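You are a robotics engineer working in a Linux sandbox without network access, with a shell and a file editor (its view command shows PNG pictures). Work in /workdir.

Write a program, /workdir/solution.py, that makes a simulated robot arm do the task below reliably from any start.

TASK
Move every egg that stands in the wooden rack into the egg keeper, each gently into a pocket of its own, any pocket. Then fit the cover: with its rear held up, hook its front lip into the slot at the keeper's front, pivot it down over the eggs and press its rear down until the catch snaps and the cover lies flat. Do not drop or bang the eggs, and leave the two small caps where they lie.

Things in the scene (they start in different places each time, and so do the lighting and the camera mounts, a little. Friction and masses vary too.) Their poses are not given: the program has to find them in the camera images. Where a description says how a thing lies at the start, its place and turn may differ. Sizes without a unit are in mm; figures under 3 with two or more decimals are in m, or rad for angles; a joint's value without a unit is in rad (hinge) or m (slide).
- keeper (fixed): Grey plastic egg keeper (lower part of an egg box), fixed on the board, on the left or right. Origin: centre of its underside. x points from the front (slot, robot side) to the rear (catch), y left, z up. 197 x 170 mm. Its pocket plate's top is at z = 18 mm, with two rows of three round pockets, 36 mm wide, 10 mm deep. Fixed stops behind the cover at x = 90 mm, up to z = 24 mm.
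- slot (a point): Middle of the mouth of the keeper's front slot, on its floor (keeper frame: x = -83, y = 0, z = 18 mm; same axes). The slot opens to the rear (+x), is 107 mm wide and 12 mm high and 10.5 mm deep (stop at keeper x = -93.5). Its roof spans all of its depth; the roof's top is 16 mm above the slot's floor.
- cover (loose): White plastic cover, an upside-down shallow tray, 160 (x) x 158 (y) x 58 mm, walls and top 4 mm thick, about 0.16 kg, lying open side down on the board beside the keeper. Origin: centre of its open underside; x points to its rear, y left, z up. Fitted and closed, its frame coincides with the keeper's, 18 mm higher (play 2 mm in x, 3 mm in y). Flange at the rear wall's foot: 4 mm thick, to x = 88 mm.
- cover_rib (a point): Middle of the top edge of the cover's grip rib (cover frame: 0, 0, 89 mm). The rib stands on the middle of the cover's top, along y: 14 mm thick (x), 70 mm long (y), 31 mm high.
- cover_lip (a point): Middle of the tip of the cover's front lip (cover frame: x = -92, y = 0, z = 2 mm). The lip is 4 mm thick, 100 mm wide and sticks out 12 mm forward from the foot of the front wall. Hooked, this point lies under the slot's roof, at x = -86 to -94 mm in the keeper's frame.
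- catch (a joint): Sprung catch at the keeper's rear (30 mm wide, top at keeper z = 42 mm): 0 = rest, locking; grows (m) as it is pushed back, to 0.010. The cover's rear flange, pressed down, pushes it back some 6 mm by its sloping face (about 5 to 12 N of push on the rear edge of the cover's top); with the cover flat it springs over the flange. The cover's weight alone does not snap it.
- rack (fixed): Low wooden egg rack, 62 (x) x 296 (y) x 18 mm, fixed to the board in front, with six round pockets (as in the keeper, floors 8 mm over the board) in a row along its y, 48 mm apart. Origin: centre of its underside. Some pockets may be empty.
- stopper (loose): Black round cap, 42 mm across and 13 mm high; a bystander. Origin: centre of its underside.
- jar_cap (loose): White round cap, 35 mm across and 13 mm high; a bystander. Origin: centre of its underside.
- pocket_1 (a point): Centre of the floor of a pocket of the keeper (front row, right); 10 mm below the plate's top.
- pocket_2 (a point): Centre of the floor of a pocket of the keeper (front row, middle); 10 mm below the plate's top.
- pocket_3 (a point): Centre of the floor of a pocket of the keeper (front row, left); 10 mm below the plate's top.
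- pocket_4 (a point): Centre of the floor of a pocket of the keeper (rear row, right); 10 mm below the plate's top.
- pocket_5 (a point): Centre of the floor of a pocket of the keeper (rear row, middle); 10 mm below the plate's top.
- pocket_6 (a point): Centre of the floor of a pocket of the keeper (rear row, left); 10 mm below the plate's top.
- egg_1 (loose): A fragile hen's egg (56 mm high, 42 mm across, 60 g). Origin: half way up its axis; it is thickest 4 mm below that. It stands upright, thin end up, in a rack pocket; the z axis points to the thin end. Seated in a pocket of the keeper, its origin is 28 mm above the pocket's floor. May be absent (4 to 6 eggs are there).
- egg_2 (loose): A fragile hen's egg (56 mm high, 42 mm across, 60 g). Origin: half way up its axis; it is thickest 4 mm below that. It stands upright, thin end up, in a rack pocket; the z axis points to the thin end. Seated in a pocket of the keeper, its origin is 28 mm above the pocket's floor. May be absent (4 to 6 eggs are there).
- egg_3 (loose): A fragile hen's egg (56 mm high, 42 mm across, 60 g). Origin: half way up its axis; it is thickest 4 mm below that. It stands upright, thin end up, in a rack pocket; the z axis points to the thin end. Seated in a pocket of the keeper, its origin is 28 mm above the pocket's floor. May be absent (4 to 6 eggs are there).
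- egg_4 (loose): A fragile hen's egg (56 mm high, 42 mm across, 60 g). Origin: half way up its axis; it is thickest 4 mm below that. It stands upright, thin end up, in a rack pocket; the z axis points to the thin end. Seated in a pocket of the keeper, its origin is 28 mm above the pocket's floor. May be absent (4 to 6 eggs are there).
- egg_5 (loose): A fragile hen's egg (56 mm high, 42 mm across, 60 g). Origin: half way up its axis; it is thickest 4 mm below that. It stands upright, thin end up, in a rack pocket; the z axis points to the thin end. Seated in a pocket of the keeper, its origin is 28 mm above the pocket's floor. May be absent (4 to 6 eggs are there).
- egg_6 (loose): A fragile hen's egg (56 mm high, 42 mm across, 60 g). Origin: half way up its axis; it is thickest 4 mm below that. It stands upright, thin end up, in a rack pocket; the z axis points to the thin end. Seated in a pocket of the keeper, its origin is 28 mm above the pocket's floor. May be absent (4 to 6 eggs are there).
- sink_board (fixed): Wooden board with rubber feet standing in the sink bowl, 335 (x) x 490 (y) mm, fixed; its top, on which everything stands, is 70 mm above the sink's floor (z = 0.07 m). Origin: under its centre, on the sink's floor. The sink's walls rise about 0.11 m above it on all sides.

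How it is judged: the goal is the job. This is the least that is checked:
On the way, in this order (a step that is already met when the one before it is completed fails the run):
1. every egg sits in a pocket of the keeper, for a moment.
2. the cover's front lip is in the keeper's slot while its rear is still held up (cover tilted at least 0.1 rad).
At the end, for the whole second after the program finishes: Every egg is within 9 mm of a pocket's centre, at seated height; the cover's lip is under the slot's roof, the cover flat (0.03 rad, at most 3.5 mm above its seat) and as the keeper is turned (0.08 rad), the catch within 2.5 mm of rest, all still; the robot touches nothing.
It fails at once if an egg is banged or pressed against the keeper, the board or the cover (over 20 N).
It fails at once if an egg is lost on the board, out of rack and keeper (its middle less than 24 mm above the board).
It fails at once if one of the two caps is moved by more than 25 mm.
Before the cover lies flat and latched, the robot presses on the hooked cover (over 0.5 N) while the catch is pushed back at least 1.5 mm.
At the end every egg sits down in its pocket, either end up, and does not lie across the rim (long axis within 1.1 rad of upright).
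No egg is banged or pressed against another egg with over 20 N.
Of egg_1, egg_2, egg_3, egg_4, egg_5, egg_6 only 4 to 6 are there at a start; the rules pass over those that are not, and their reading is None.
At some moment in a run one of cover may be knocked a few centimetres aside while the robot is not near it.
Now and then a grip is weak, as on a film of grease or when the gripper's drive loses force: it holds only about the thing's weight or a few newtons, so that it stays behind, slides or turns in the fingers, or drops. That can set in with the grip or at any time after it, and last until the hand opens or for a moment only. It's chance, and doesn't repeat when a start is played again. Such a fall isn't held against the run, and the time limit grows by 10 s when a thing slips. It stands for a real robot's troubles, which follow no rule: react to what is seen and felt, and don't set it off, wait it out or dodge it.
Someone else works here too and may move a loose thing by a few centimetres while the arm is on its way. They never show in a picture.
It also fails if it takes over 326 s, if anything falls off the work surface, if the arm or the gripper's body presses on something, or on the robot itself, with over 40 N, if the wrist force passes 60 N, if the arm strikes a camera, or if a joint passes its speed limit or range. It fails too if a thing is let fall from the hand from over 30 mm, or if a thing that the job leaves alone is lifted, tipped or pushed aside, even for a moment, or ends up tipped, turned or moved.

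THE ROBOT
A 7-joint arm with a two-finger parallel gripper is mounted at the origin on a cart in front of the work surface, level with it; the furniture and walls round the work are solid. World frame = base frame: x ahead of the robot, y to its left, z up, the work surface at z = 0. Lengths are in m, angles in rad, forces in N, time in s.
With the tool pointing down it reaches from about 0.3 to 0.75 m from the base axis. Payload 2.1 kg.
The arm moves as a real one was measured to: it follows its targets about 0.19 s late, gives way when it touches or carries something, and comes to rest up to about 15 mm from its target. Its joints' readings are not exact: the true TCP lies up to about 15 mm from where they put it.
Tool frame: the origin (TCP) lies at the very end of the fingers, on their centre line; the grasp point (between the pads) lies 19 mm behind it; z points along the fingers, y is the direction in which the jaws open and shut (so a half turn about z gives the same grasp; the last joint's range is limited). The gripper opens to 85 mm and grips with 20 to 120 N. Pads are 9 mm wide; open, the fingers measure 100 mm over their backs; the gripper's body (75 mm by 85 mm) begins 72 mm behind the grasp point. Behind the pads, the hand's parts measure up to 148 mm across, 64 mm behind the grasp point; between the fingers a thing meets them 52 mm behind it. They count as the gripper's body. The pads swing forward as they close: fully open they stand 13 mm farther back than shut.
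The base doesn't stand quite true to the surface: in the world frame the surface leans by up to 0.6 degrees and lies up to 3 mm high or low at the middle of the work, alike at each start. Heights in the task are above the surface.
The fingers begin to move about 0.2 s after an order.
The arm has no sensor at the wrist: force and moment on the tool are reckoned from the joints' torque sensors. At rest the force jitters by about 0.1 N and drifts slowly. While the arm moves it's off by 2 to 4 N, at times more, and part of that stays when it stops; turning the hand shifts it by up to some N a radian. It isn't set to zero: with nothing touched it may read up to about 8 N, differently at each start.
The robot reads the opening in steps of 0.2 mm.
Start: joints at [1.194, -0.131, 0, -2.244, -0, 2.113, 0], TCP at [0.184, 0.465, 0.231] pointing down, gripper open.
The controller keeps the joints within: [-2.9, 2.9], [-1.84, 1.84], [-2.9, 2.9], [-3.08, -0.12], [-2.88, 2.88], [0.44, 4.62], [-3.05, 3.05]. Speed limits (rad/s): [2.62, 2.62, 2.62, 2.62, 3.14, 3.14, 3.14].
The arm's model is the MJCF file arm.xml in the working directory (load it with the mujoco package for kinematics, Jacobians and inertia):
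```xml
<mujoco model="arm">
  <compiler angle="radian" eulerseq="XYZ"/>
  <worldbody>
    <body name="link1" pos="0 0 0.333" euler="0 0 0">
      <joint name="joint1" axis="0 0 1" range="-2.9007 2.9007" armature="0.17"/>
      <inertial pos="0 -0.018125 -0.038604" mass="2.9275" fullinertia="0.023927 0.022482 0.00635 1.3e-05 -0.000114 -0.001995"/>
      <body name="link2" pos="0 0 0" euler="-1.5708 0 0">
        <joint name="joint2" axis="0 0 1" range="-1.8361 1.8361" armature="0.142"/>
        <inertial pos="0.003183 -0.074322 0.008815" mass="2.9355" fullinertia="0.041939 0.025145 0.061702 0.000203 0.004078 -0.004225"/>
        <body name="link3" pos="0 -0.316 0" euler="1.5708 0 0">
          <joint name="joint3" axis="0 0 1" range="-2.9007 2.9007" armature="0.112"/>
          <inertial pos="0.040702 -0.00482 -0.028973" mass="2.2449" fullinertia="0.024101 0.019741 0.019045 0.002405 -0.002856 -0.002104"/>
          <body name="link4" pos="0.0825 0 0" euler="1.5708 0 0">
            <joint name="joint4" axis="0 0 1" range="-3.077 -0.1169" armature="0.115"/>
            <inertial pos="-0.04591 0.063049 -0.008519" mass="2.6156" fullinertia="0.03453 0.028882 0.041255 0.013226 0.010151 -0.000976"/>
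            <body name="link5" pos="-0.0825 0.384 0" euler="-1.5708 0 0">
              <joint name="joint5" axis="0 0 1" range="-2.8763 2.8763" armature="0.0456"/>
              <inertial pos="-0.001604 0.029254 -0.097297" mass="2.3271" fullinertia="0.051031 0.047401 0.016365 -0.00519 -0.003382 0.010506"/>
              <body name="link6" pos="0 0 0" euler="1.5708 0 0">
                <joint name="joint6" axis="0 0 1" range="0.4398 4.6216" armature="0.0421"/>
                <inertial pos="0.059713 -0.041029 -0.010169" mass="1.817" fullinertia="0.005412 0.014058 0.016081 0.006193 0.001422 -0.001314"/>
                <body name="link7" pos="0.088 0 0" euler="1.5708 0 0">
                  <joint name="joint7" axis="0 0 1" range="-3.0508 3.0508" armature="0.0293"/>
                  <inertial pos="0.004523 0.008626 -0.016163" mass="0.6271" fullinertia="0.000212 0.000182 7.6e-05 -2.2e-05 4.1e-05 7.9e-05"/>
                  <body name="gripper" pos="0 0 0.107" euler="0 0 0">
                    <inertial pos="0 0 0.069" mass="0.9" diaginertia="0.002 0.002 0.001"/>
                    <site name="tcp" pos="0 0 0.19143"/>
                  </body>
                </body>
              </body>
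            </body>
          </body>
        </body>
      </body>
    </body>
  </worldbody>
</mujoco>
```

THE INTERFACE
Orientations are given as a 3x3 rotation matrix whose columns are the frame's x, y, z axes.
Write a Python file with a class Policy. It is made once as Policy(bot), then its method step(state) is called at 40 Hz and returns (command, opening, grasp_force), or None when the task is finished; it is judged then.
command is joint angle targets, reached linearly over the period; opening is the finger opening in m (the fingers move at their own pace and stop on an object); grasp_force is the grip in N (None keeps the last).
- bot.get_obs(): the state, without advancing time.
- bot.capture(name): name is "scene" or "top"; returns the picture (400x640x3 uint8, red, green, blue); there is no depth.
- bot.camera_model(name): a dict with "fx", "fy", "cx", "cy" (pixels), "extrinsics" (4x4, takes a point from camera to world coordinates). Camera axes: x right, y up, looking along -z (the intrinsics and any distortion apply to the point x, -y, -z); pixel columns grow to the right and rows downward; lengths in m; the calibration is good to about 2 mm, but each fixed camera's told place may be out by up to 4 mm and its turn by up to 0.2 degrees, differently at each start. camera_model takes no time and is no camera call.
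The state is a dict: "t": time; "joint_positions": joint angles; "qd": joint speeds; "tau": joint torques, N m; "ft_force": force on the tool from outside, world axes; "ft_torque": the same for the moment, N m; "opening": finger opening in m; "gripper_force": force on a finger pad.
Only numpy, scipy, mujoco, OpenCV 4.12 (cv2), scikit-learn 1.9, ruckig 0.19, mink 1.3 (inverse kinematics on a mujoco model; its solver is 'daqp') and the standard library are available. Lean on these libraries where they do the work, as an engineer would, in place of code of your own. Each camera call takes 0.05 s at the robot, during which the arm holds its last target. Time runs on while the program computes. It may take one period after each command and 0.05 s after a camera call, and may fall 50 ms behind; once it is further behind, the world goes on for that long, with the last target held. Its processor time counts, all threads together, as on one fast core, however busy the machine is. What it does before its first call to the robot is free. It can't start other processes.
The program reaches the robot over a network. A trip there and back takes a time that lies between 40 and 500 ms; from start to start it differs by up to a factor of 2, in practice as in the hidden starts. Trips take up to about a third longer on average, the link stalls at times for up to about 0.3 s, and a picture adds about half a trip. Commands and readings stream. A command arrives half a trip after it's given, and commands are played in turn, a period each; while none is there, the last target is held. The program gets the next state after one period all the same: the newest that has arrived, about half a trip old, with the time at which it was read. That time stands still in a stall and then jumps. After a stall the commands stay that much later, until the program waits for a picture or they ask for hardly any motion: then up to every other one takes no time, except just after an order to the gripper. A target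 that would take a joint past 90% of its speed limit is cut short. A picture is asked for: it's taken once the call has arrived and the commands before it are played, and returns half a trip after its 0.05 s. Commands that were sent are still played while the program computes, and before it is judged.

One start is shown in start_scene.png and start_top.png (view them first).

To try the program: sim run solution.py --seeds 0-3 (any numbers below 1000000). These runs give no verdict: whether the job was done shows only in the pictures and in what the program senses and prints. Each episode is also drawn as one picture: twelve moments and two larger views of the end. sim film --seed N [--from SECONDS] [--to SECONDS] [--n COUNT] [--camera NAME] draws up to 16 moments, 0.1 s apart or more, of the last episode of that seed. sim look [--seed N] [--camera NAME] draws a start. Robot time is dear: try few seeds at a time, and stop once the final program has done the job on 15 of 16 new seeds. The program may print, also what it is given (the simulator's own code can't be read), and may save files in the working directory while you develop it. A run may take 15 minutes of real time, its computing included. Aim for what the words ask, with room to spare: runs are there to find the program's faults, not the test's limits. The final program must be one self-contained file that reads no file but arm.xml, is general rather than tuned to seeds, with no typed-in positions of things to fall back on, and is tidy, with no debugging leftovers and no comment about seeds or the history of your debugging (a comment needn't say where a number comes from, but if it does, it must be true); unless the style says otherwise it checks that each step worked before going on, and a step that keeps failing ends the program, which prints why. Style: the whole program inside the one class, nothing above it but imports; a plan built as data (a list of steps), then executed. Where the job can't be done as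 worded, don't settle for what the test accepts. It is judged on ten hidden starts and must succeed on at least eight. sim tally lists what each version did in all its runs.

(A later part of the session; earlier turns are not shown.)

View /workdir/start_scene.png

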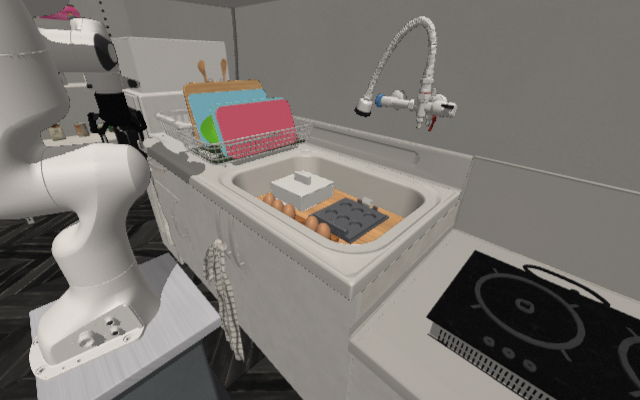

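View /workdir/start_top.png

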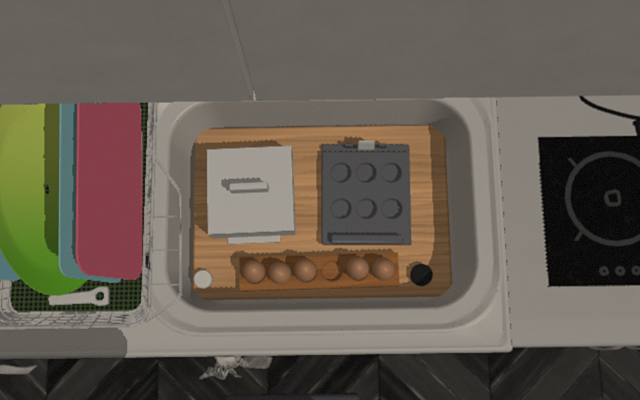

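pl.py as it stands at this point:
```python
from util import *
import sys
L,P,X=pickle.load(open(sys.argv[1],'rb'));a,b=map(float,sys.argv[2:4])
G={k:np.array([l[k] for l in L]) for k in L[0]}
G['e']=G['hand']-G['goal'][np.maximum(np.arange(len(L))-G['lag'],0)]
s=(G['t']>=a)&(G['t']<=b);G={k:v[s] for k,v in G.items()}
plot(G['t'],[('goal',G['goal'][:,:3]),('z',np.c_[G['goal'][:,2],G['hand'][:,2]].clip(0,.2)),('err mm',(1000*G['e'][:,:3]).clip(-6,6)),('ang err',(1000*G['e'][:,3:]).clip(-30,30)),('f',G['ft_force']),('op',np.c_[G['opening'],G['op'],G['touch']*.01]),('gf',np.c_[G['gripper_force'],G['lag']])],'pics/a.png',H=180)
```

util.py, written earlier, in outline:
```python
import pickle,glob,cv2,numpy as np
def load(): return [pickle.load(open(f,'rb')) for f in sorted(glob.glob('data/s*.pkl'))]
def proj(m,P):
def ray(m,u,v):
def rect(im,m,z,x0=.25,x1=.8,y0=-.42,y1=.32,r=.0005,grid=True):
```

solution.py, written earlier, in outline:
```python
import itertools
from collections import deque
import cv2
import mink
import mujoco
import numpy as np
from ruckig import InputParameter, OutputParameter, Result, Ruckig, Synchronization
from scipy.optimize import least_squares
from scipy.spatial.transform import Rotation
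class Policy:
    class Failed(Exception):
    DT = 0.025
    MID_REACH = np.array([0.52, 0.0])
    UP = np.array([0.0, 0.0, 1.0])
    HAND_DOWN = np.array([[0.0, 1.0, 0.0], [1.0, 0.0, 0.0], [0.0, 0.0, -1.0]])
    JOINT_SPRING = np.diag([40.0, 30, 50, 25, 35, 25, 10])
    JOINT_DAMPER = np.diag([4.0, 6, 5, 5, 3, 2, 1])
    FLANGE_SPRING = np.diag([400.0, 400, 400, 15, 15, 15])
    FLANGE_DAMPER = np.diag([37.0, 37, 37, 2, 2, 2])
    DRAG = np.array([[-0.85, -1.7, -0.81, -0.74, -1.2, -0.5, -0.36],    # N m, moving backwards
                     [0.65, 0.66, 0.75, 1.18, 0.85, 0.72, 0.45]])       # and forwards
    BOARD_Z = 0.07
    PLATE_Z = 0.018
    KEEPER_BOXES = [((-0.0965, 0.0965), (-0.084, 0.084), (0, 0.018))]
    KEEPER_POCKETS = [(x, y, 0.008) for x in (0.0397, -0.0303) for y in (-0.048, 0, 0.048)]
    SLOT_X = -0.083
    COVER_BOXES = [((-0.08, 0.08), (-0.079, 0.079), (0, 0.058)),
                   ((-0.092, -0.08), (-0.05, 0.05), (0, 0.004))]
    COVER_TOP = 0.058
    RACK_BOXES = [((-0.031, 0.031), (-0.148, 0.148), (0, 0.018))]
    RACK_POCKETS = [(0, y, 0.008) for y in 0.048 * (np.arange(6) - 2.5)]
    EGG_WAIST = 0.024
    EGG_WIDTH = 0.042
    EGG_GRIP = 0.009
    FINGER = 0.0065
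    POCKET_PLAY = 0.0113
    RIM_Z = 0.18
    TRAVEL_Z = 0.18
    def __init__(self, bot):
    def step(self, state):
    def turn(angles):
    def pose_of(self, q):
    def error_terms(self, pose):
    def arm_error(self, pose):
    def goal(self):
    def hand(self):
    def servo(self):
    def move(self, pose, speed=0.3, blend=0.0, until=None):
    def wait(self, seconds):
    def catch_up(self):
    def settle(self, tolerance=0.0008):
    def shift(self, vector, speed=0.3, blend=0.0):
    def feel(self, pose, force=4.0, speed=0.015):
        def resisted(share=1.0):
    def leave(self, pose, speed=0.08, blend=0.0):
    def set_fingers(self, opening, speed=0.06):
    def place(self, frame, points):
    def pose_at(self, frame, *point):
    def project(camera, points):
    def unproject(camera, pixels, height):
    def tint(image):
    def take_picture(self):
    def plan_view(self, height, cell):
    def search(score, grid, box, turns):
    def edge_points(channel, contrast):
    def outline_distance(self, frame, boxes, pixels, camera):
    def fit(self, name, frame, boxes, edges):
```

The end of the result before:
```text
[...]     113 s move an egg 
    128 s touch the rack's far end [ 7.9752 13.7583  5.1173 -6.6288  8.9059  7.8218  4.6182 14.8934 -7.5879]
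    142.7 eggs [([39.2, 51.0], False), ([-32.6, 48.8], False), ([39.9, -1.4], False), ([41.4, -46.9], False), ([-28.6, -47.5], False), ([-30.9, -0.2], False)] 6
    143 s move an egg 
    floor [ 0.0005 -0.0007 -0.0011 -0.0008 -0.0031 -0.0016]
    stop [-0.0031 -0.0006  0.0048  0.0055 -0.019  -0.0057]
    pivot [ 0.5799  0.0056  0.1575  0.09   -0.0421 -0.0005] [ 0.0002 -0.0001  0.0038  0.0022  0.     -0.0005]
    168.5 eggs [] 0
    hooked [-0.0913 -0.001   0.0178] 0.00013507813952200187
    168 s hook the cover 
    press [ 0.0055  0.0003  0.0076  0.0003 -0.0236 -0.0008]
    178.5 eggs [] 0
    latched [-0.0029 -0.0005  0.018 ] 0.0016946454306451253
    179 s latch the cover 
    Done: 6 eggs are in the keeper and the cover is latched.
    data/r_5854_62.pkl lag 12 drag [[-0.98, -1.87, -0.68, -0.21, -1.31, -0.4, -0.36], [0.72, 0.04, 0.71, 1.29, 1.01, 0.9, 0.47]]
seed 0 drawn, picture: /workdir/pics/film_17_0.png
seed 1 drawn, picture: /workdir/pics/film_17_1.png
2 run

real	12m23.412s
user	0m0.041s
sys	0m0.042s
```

```bash
cd /workdir; python pl.py data/r_6068_2219.pkl 150 192; cp pics/a.png pics/b.png;  python pl.py data/r_5854_62.pkl 143 182
```

View /workdir/pics/b.png

View /workdir/pics/a.png

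View /workdir/pics/film_17_1.png

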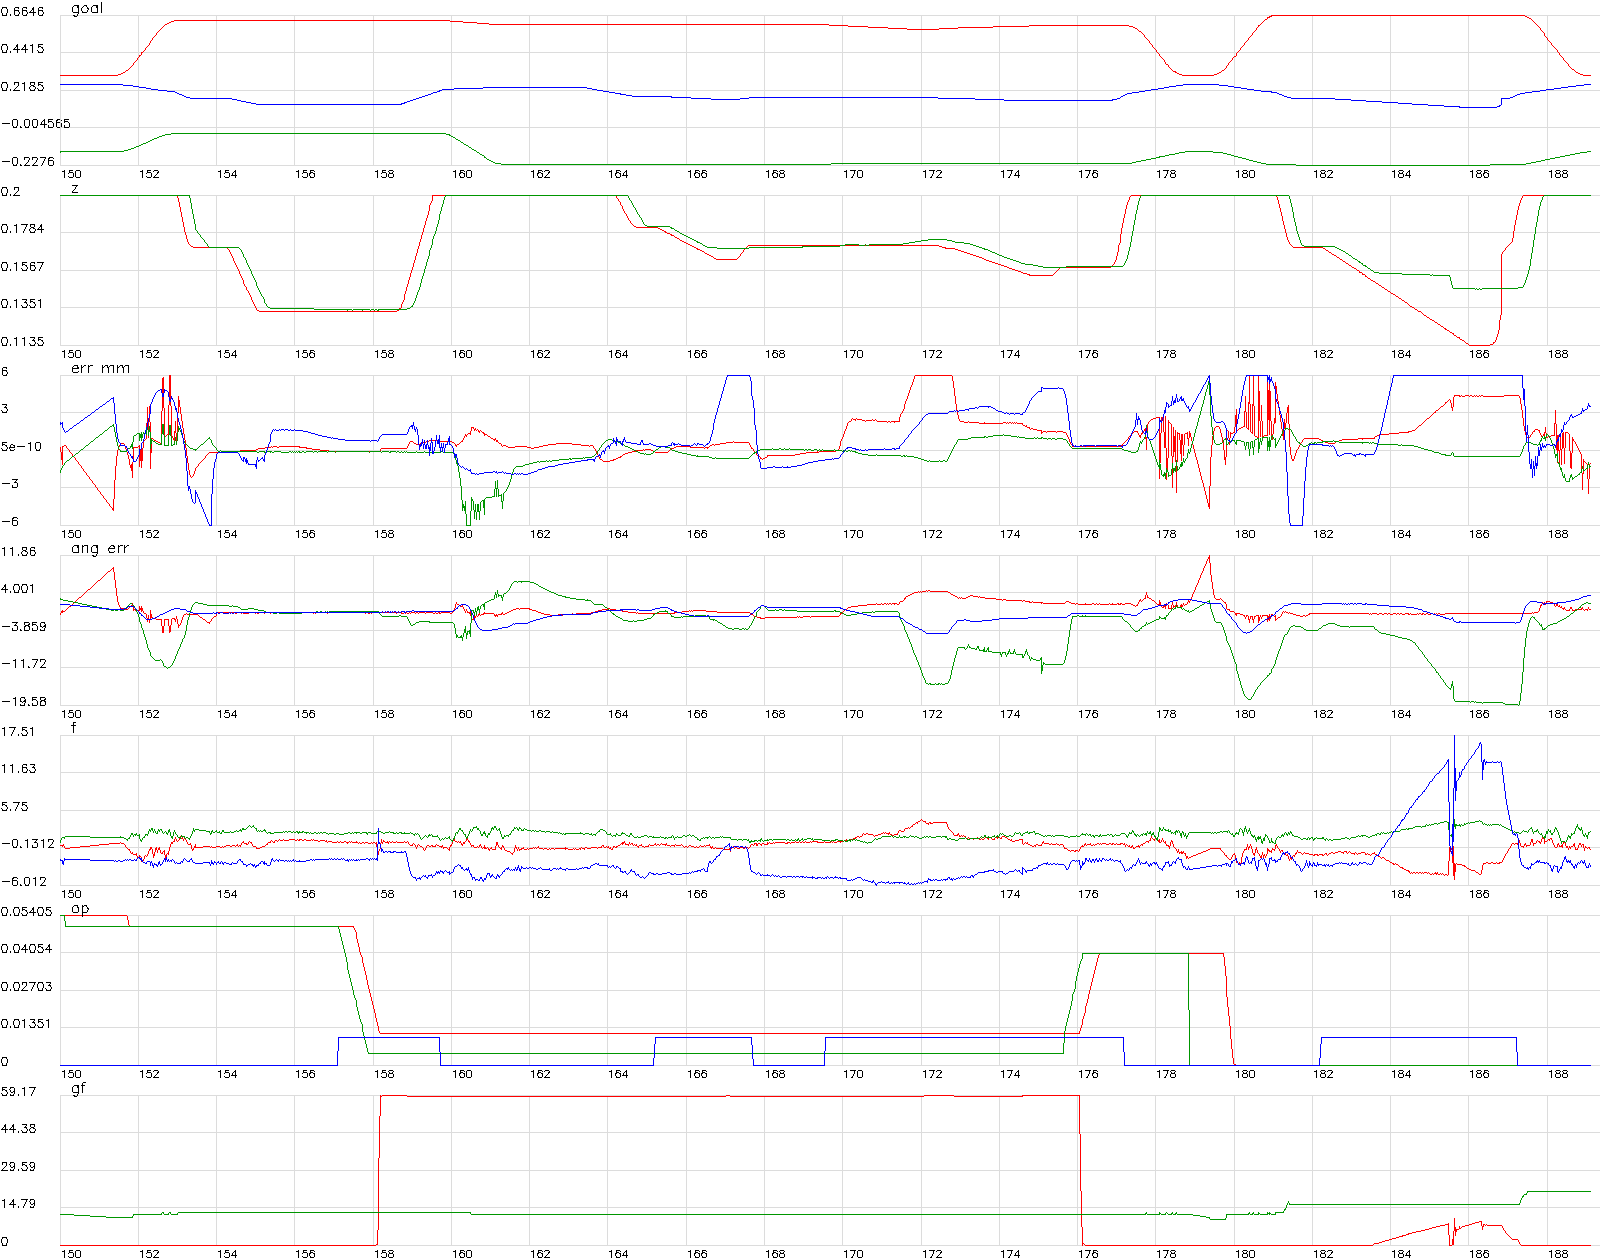

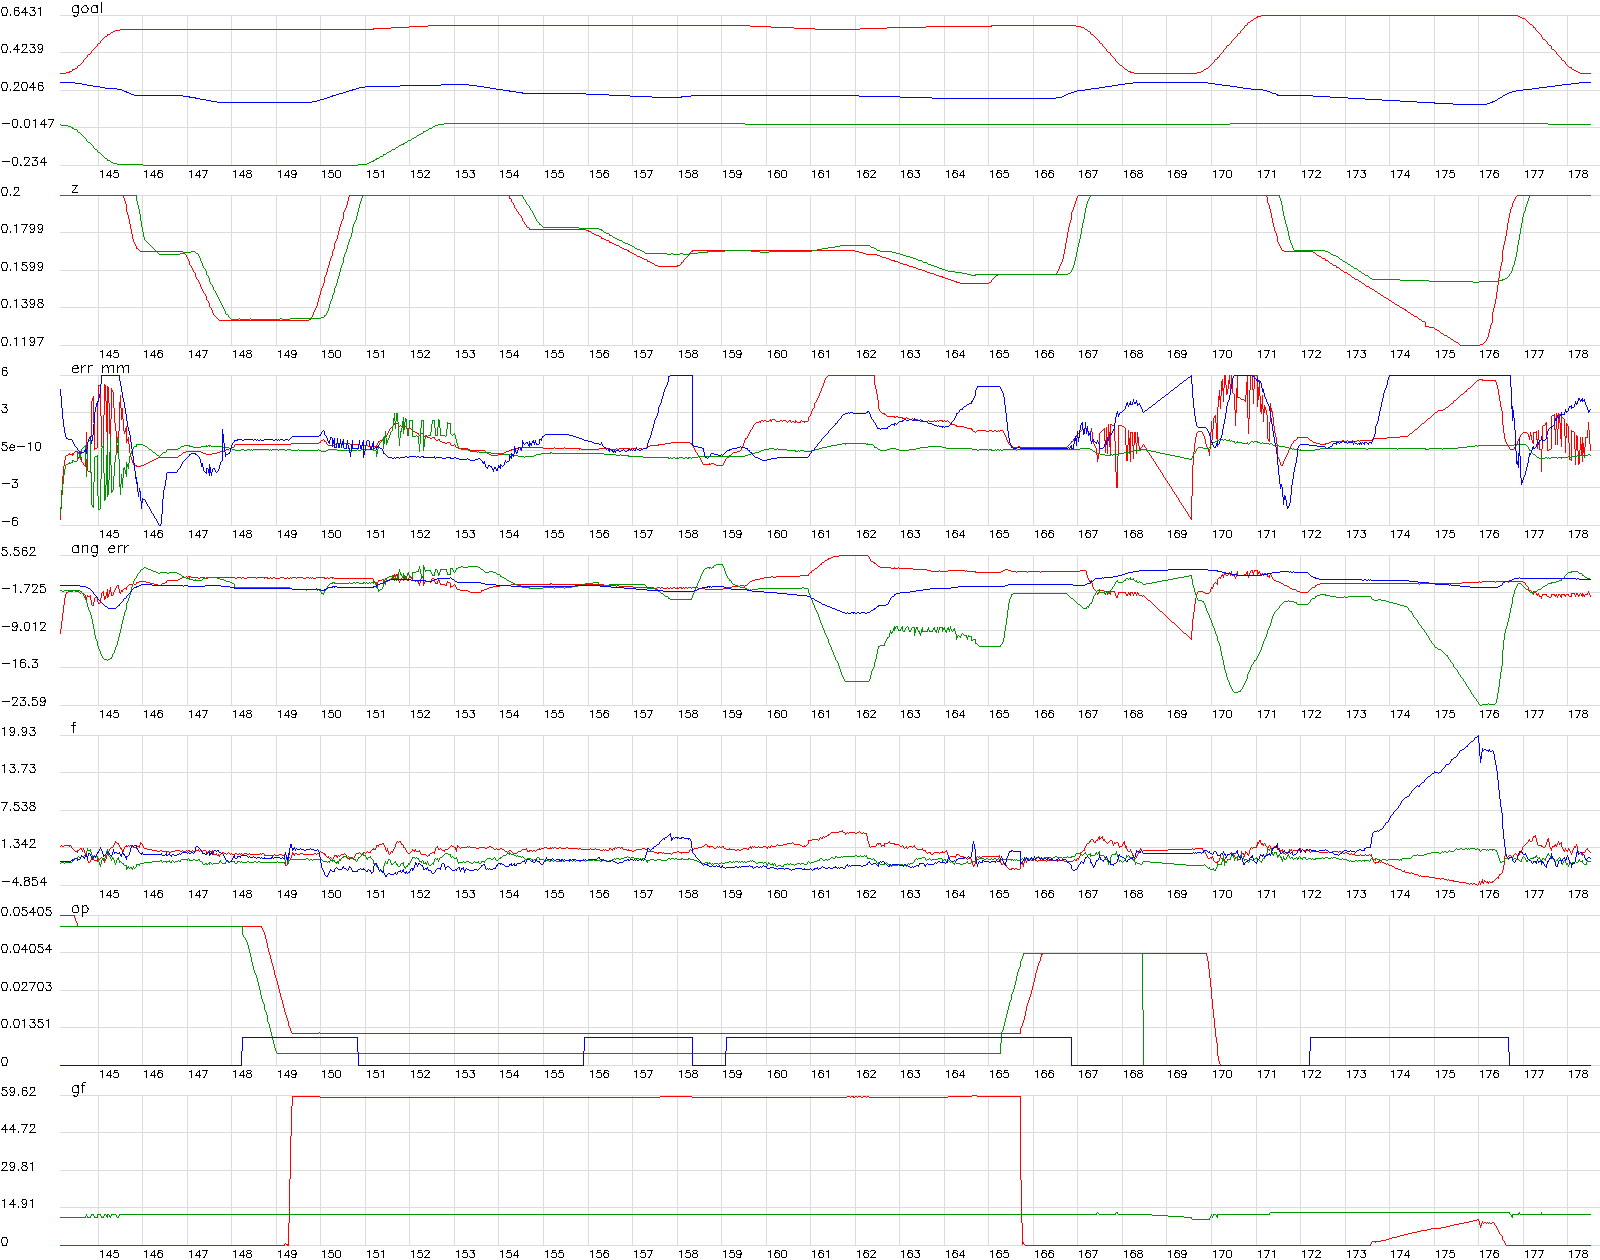

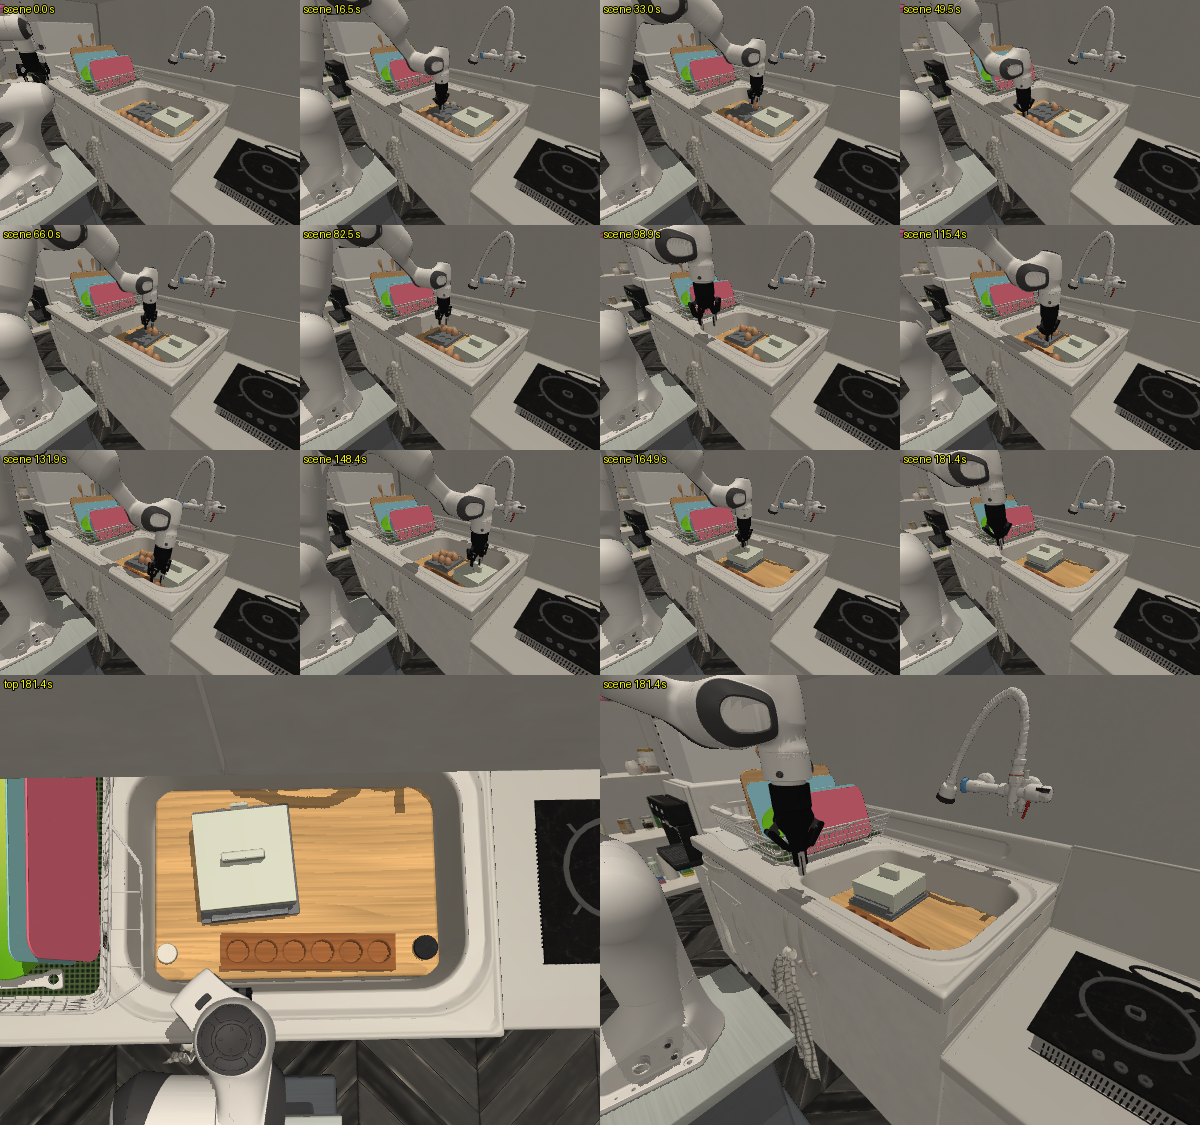

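```bash
cd /workdir; cat > a3.py <<'E'
from util import *
import mujoco
from solution import Policy as S
from scipy.signal import savgol_filter as sg
np.set_printoptions(precision=2,suppress=True,linewidth=200)
m=mujoco.MjModel.from_xml_path('arm.xml');d=mujoco.MjData(m)
for f in sorted(glob.glob('data/r_*.pkl')):
    L,P,X=pickle.load(open(f,'rb'));G={k:np.array([l[k] for l in L]) for k in L[0]}
    q=G['joint_positions'];qd=G['qd'];qdd=sg(qd,7,2,deriv=1,delta=.025,axis=0);N=len(q);T=np.zeros((N,7));J=np.zeros((6,7));I=np.zeros(7)
    for i in range(30,N):
        d.qpos[:]=q[i];mujoco.mj_forward(m,d);mujoco.mj_mulM(m,d,I,qdd[i]);mujoco.mj_jacBody(m,d,J[:3],J[3:],8)
        T[i]=(S.JOINT_SPRING+J.T@S.FLANGE_SPRING@J)@(G['qc'][i-G['lag'][i]]-q[i])-(S.JOINT_DAMPER+J.T@S.FLANGE_DAMPER@J)@qd[i]-I
    ok=(abs(qd).max(1)<.1)&(G['gripper_force']<.3)&(np.arange(N)>30)
    for nm,o in (('near',G['hand'][:,0]<.5),('far',G['hand'][:,0]>.5)):
        print(f,nm,[np.array([np.median(T[ok&o&(sn*qd[:,j]>.008),j]) for j in range(7)]) for sn in(-1,1)])
    print(np.bincount(G['lag']))
O=[]
for f in('data/r_6068_2219.pkl','data/r_5854_62.pkl'):
    L,P,X=pickle.load(open(f,'rb'));s=[p for p in P if p[1]=='scene']
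    w=[S.tint(p[2].astype(np.float32))[...,0] for p in s]
    O.append(np.hstack([cv2.resize(x[130:260,250:440],None,fx=3,fy=3,interpolation=0) for x in (s[0][2][...,::-1],s[1][2][...,::-1],np.dstack([(128+200*(w[1]-w[0])).clip(0,255).astype(np.uint8)]*3))]))
cv2.imwrite('pics/a.png',np.vstack(O))
E
python a3.py 2>/dev/null
```

View /workdir/pics/a.png

```text
data/r_5854_62.pkl near [array([-0.9 , -1.7 , -0.57, -0.71, -1.33, -0.49, -0.36]), array([0.66, 0.59, 0.68, 1.15, 1.08, 0.75, 0.46])]
data/r_5854_62.pkl far [array([-0.76, -1.79, -0.42, -0.66, -0.76, -0.5 , -0.36]), array([ 0.8 ,  0.58,  0.85,  1.15, -0.1 ,  0.75,  0.46])]
[   0    0    0    0    0    0    0    0    0    0  637 3532 1916  451   18    4    4    3    2  271]
data/r_5937_2218.pkl near [array([-0.89, -1.7 , -0.35, -0.64, -1.32, -0.48, -0.35]), array([0.57, 0.58, 0.79, 1.09, 1.09, 0.78, 0.45])]
data/r_5937_2218.pkl far [array([-1.01, -1.94, -0.65, -0.59,   nan, -0.47, -0.35]), array([0.45, 0.6 , 0.59, 1.28,  nan, 0.79, 0.45])]
[   0    0    0    0    0    0    0    0    0    0   25 2427 2542    2]
data/r_5938_211.pkl near [array([-0.91, -1.72, -0.42, -0.63, -1.33, -0.48, -0.35]), array([0.57, 0.58, 0.63, 1.15,  nan, 0.78, 0.45])]
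data/r_5938_211.pkl far [array([-0.64, -1.81, -0.43, -0.65,  0.21, -0.52, -0.35]), array([0.7 , 0.6 , 0.84, 1.14,  nan, 0.74, 0.45])]
[   0    0    0    0    0    0    0    0    0    0   25 2709 1585  731    3   16   46    3    1]
data/r_6068_2219.pkl near [array([-1.01, -1.69, -0.44, -0.7 ,   nan, -0.49, -0.37]), array([0.68, 0.62, 0.64, 1.19,  nan, 0.81, 0.46])]
data/r_6068_2219.pkl far [array([-0.98, -1.93, -0.62, -0.62, -0.08, -0.48, -0.35]), array([ 0.47,  0.59,  0.61,  1.23, -0.26,  0.78,  0.45])]
[   0    0    0    0    0    0    0    0    0    0  429 1800 2393  618   47  519  254  230   45  251  358   69  271   12    4    2]
```

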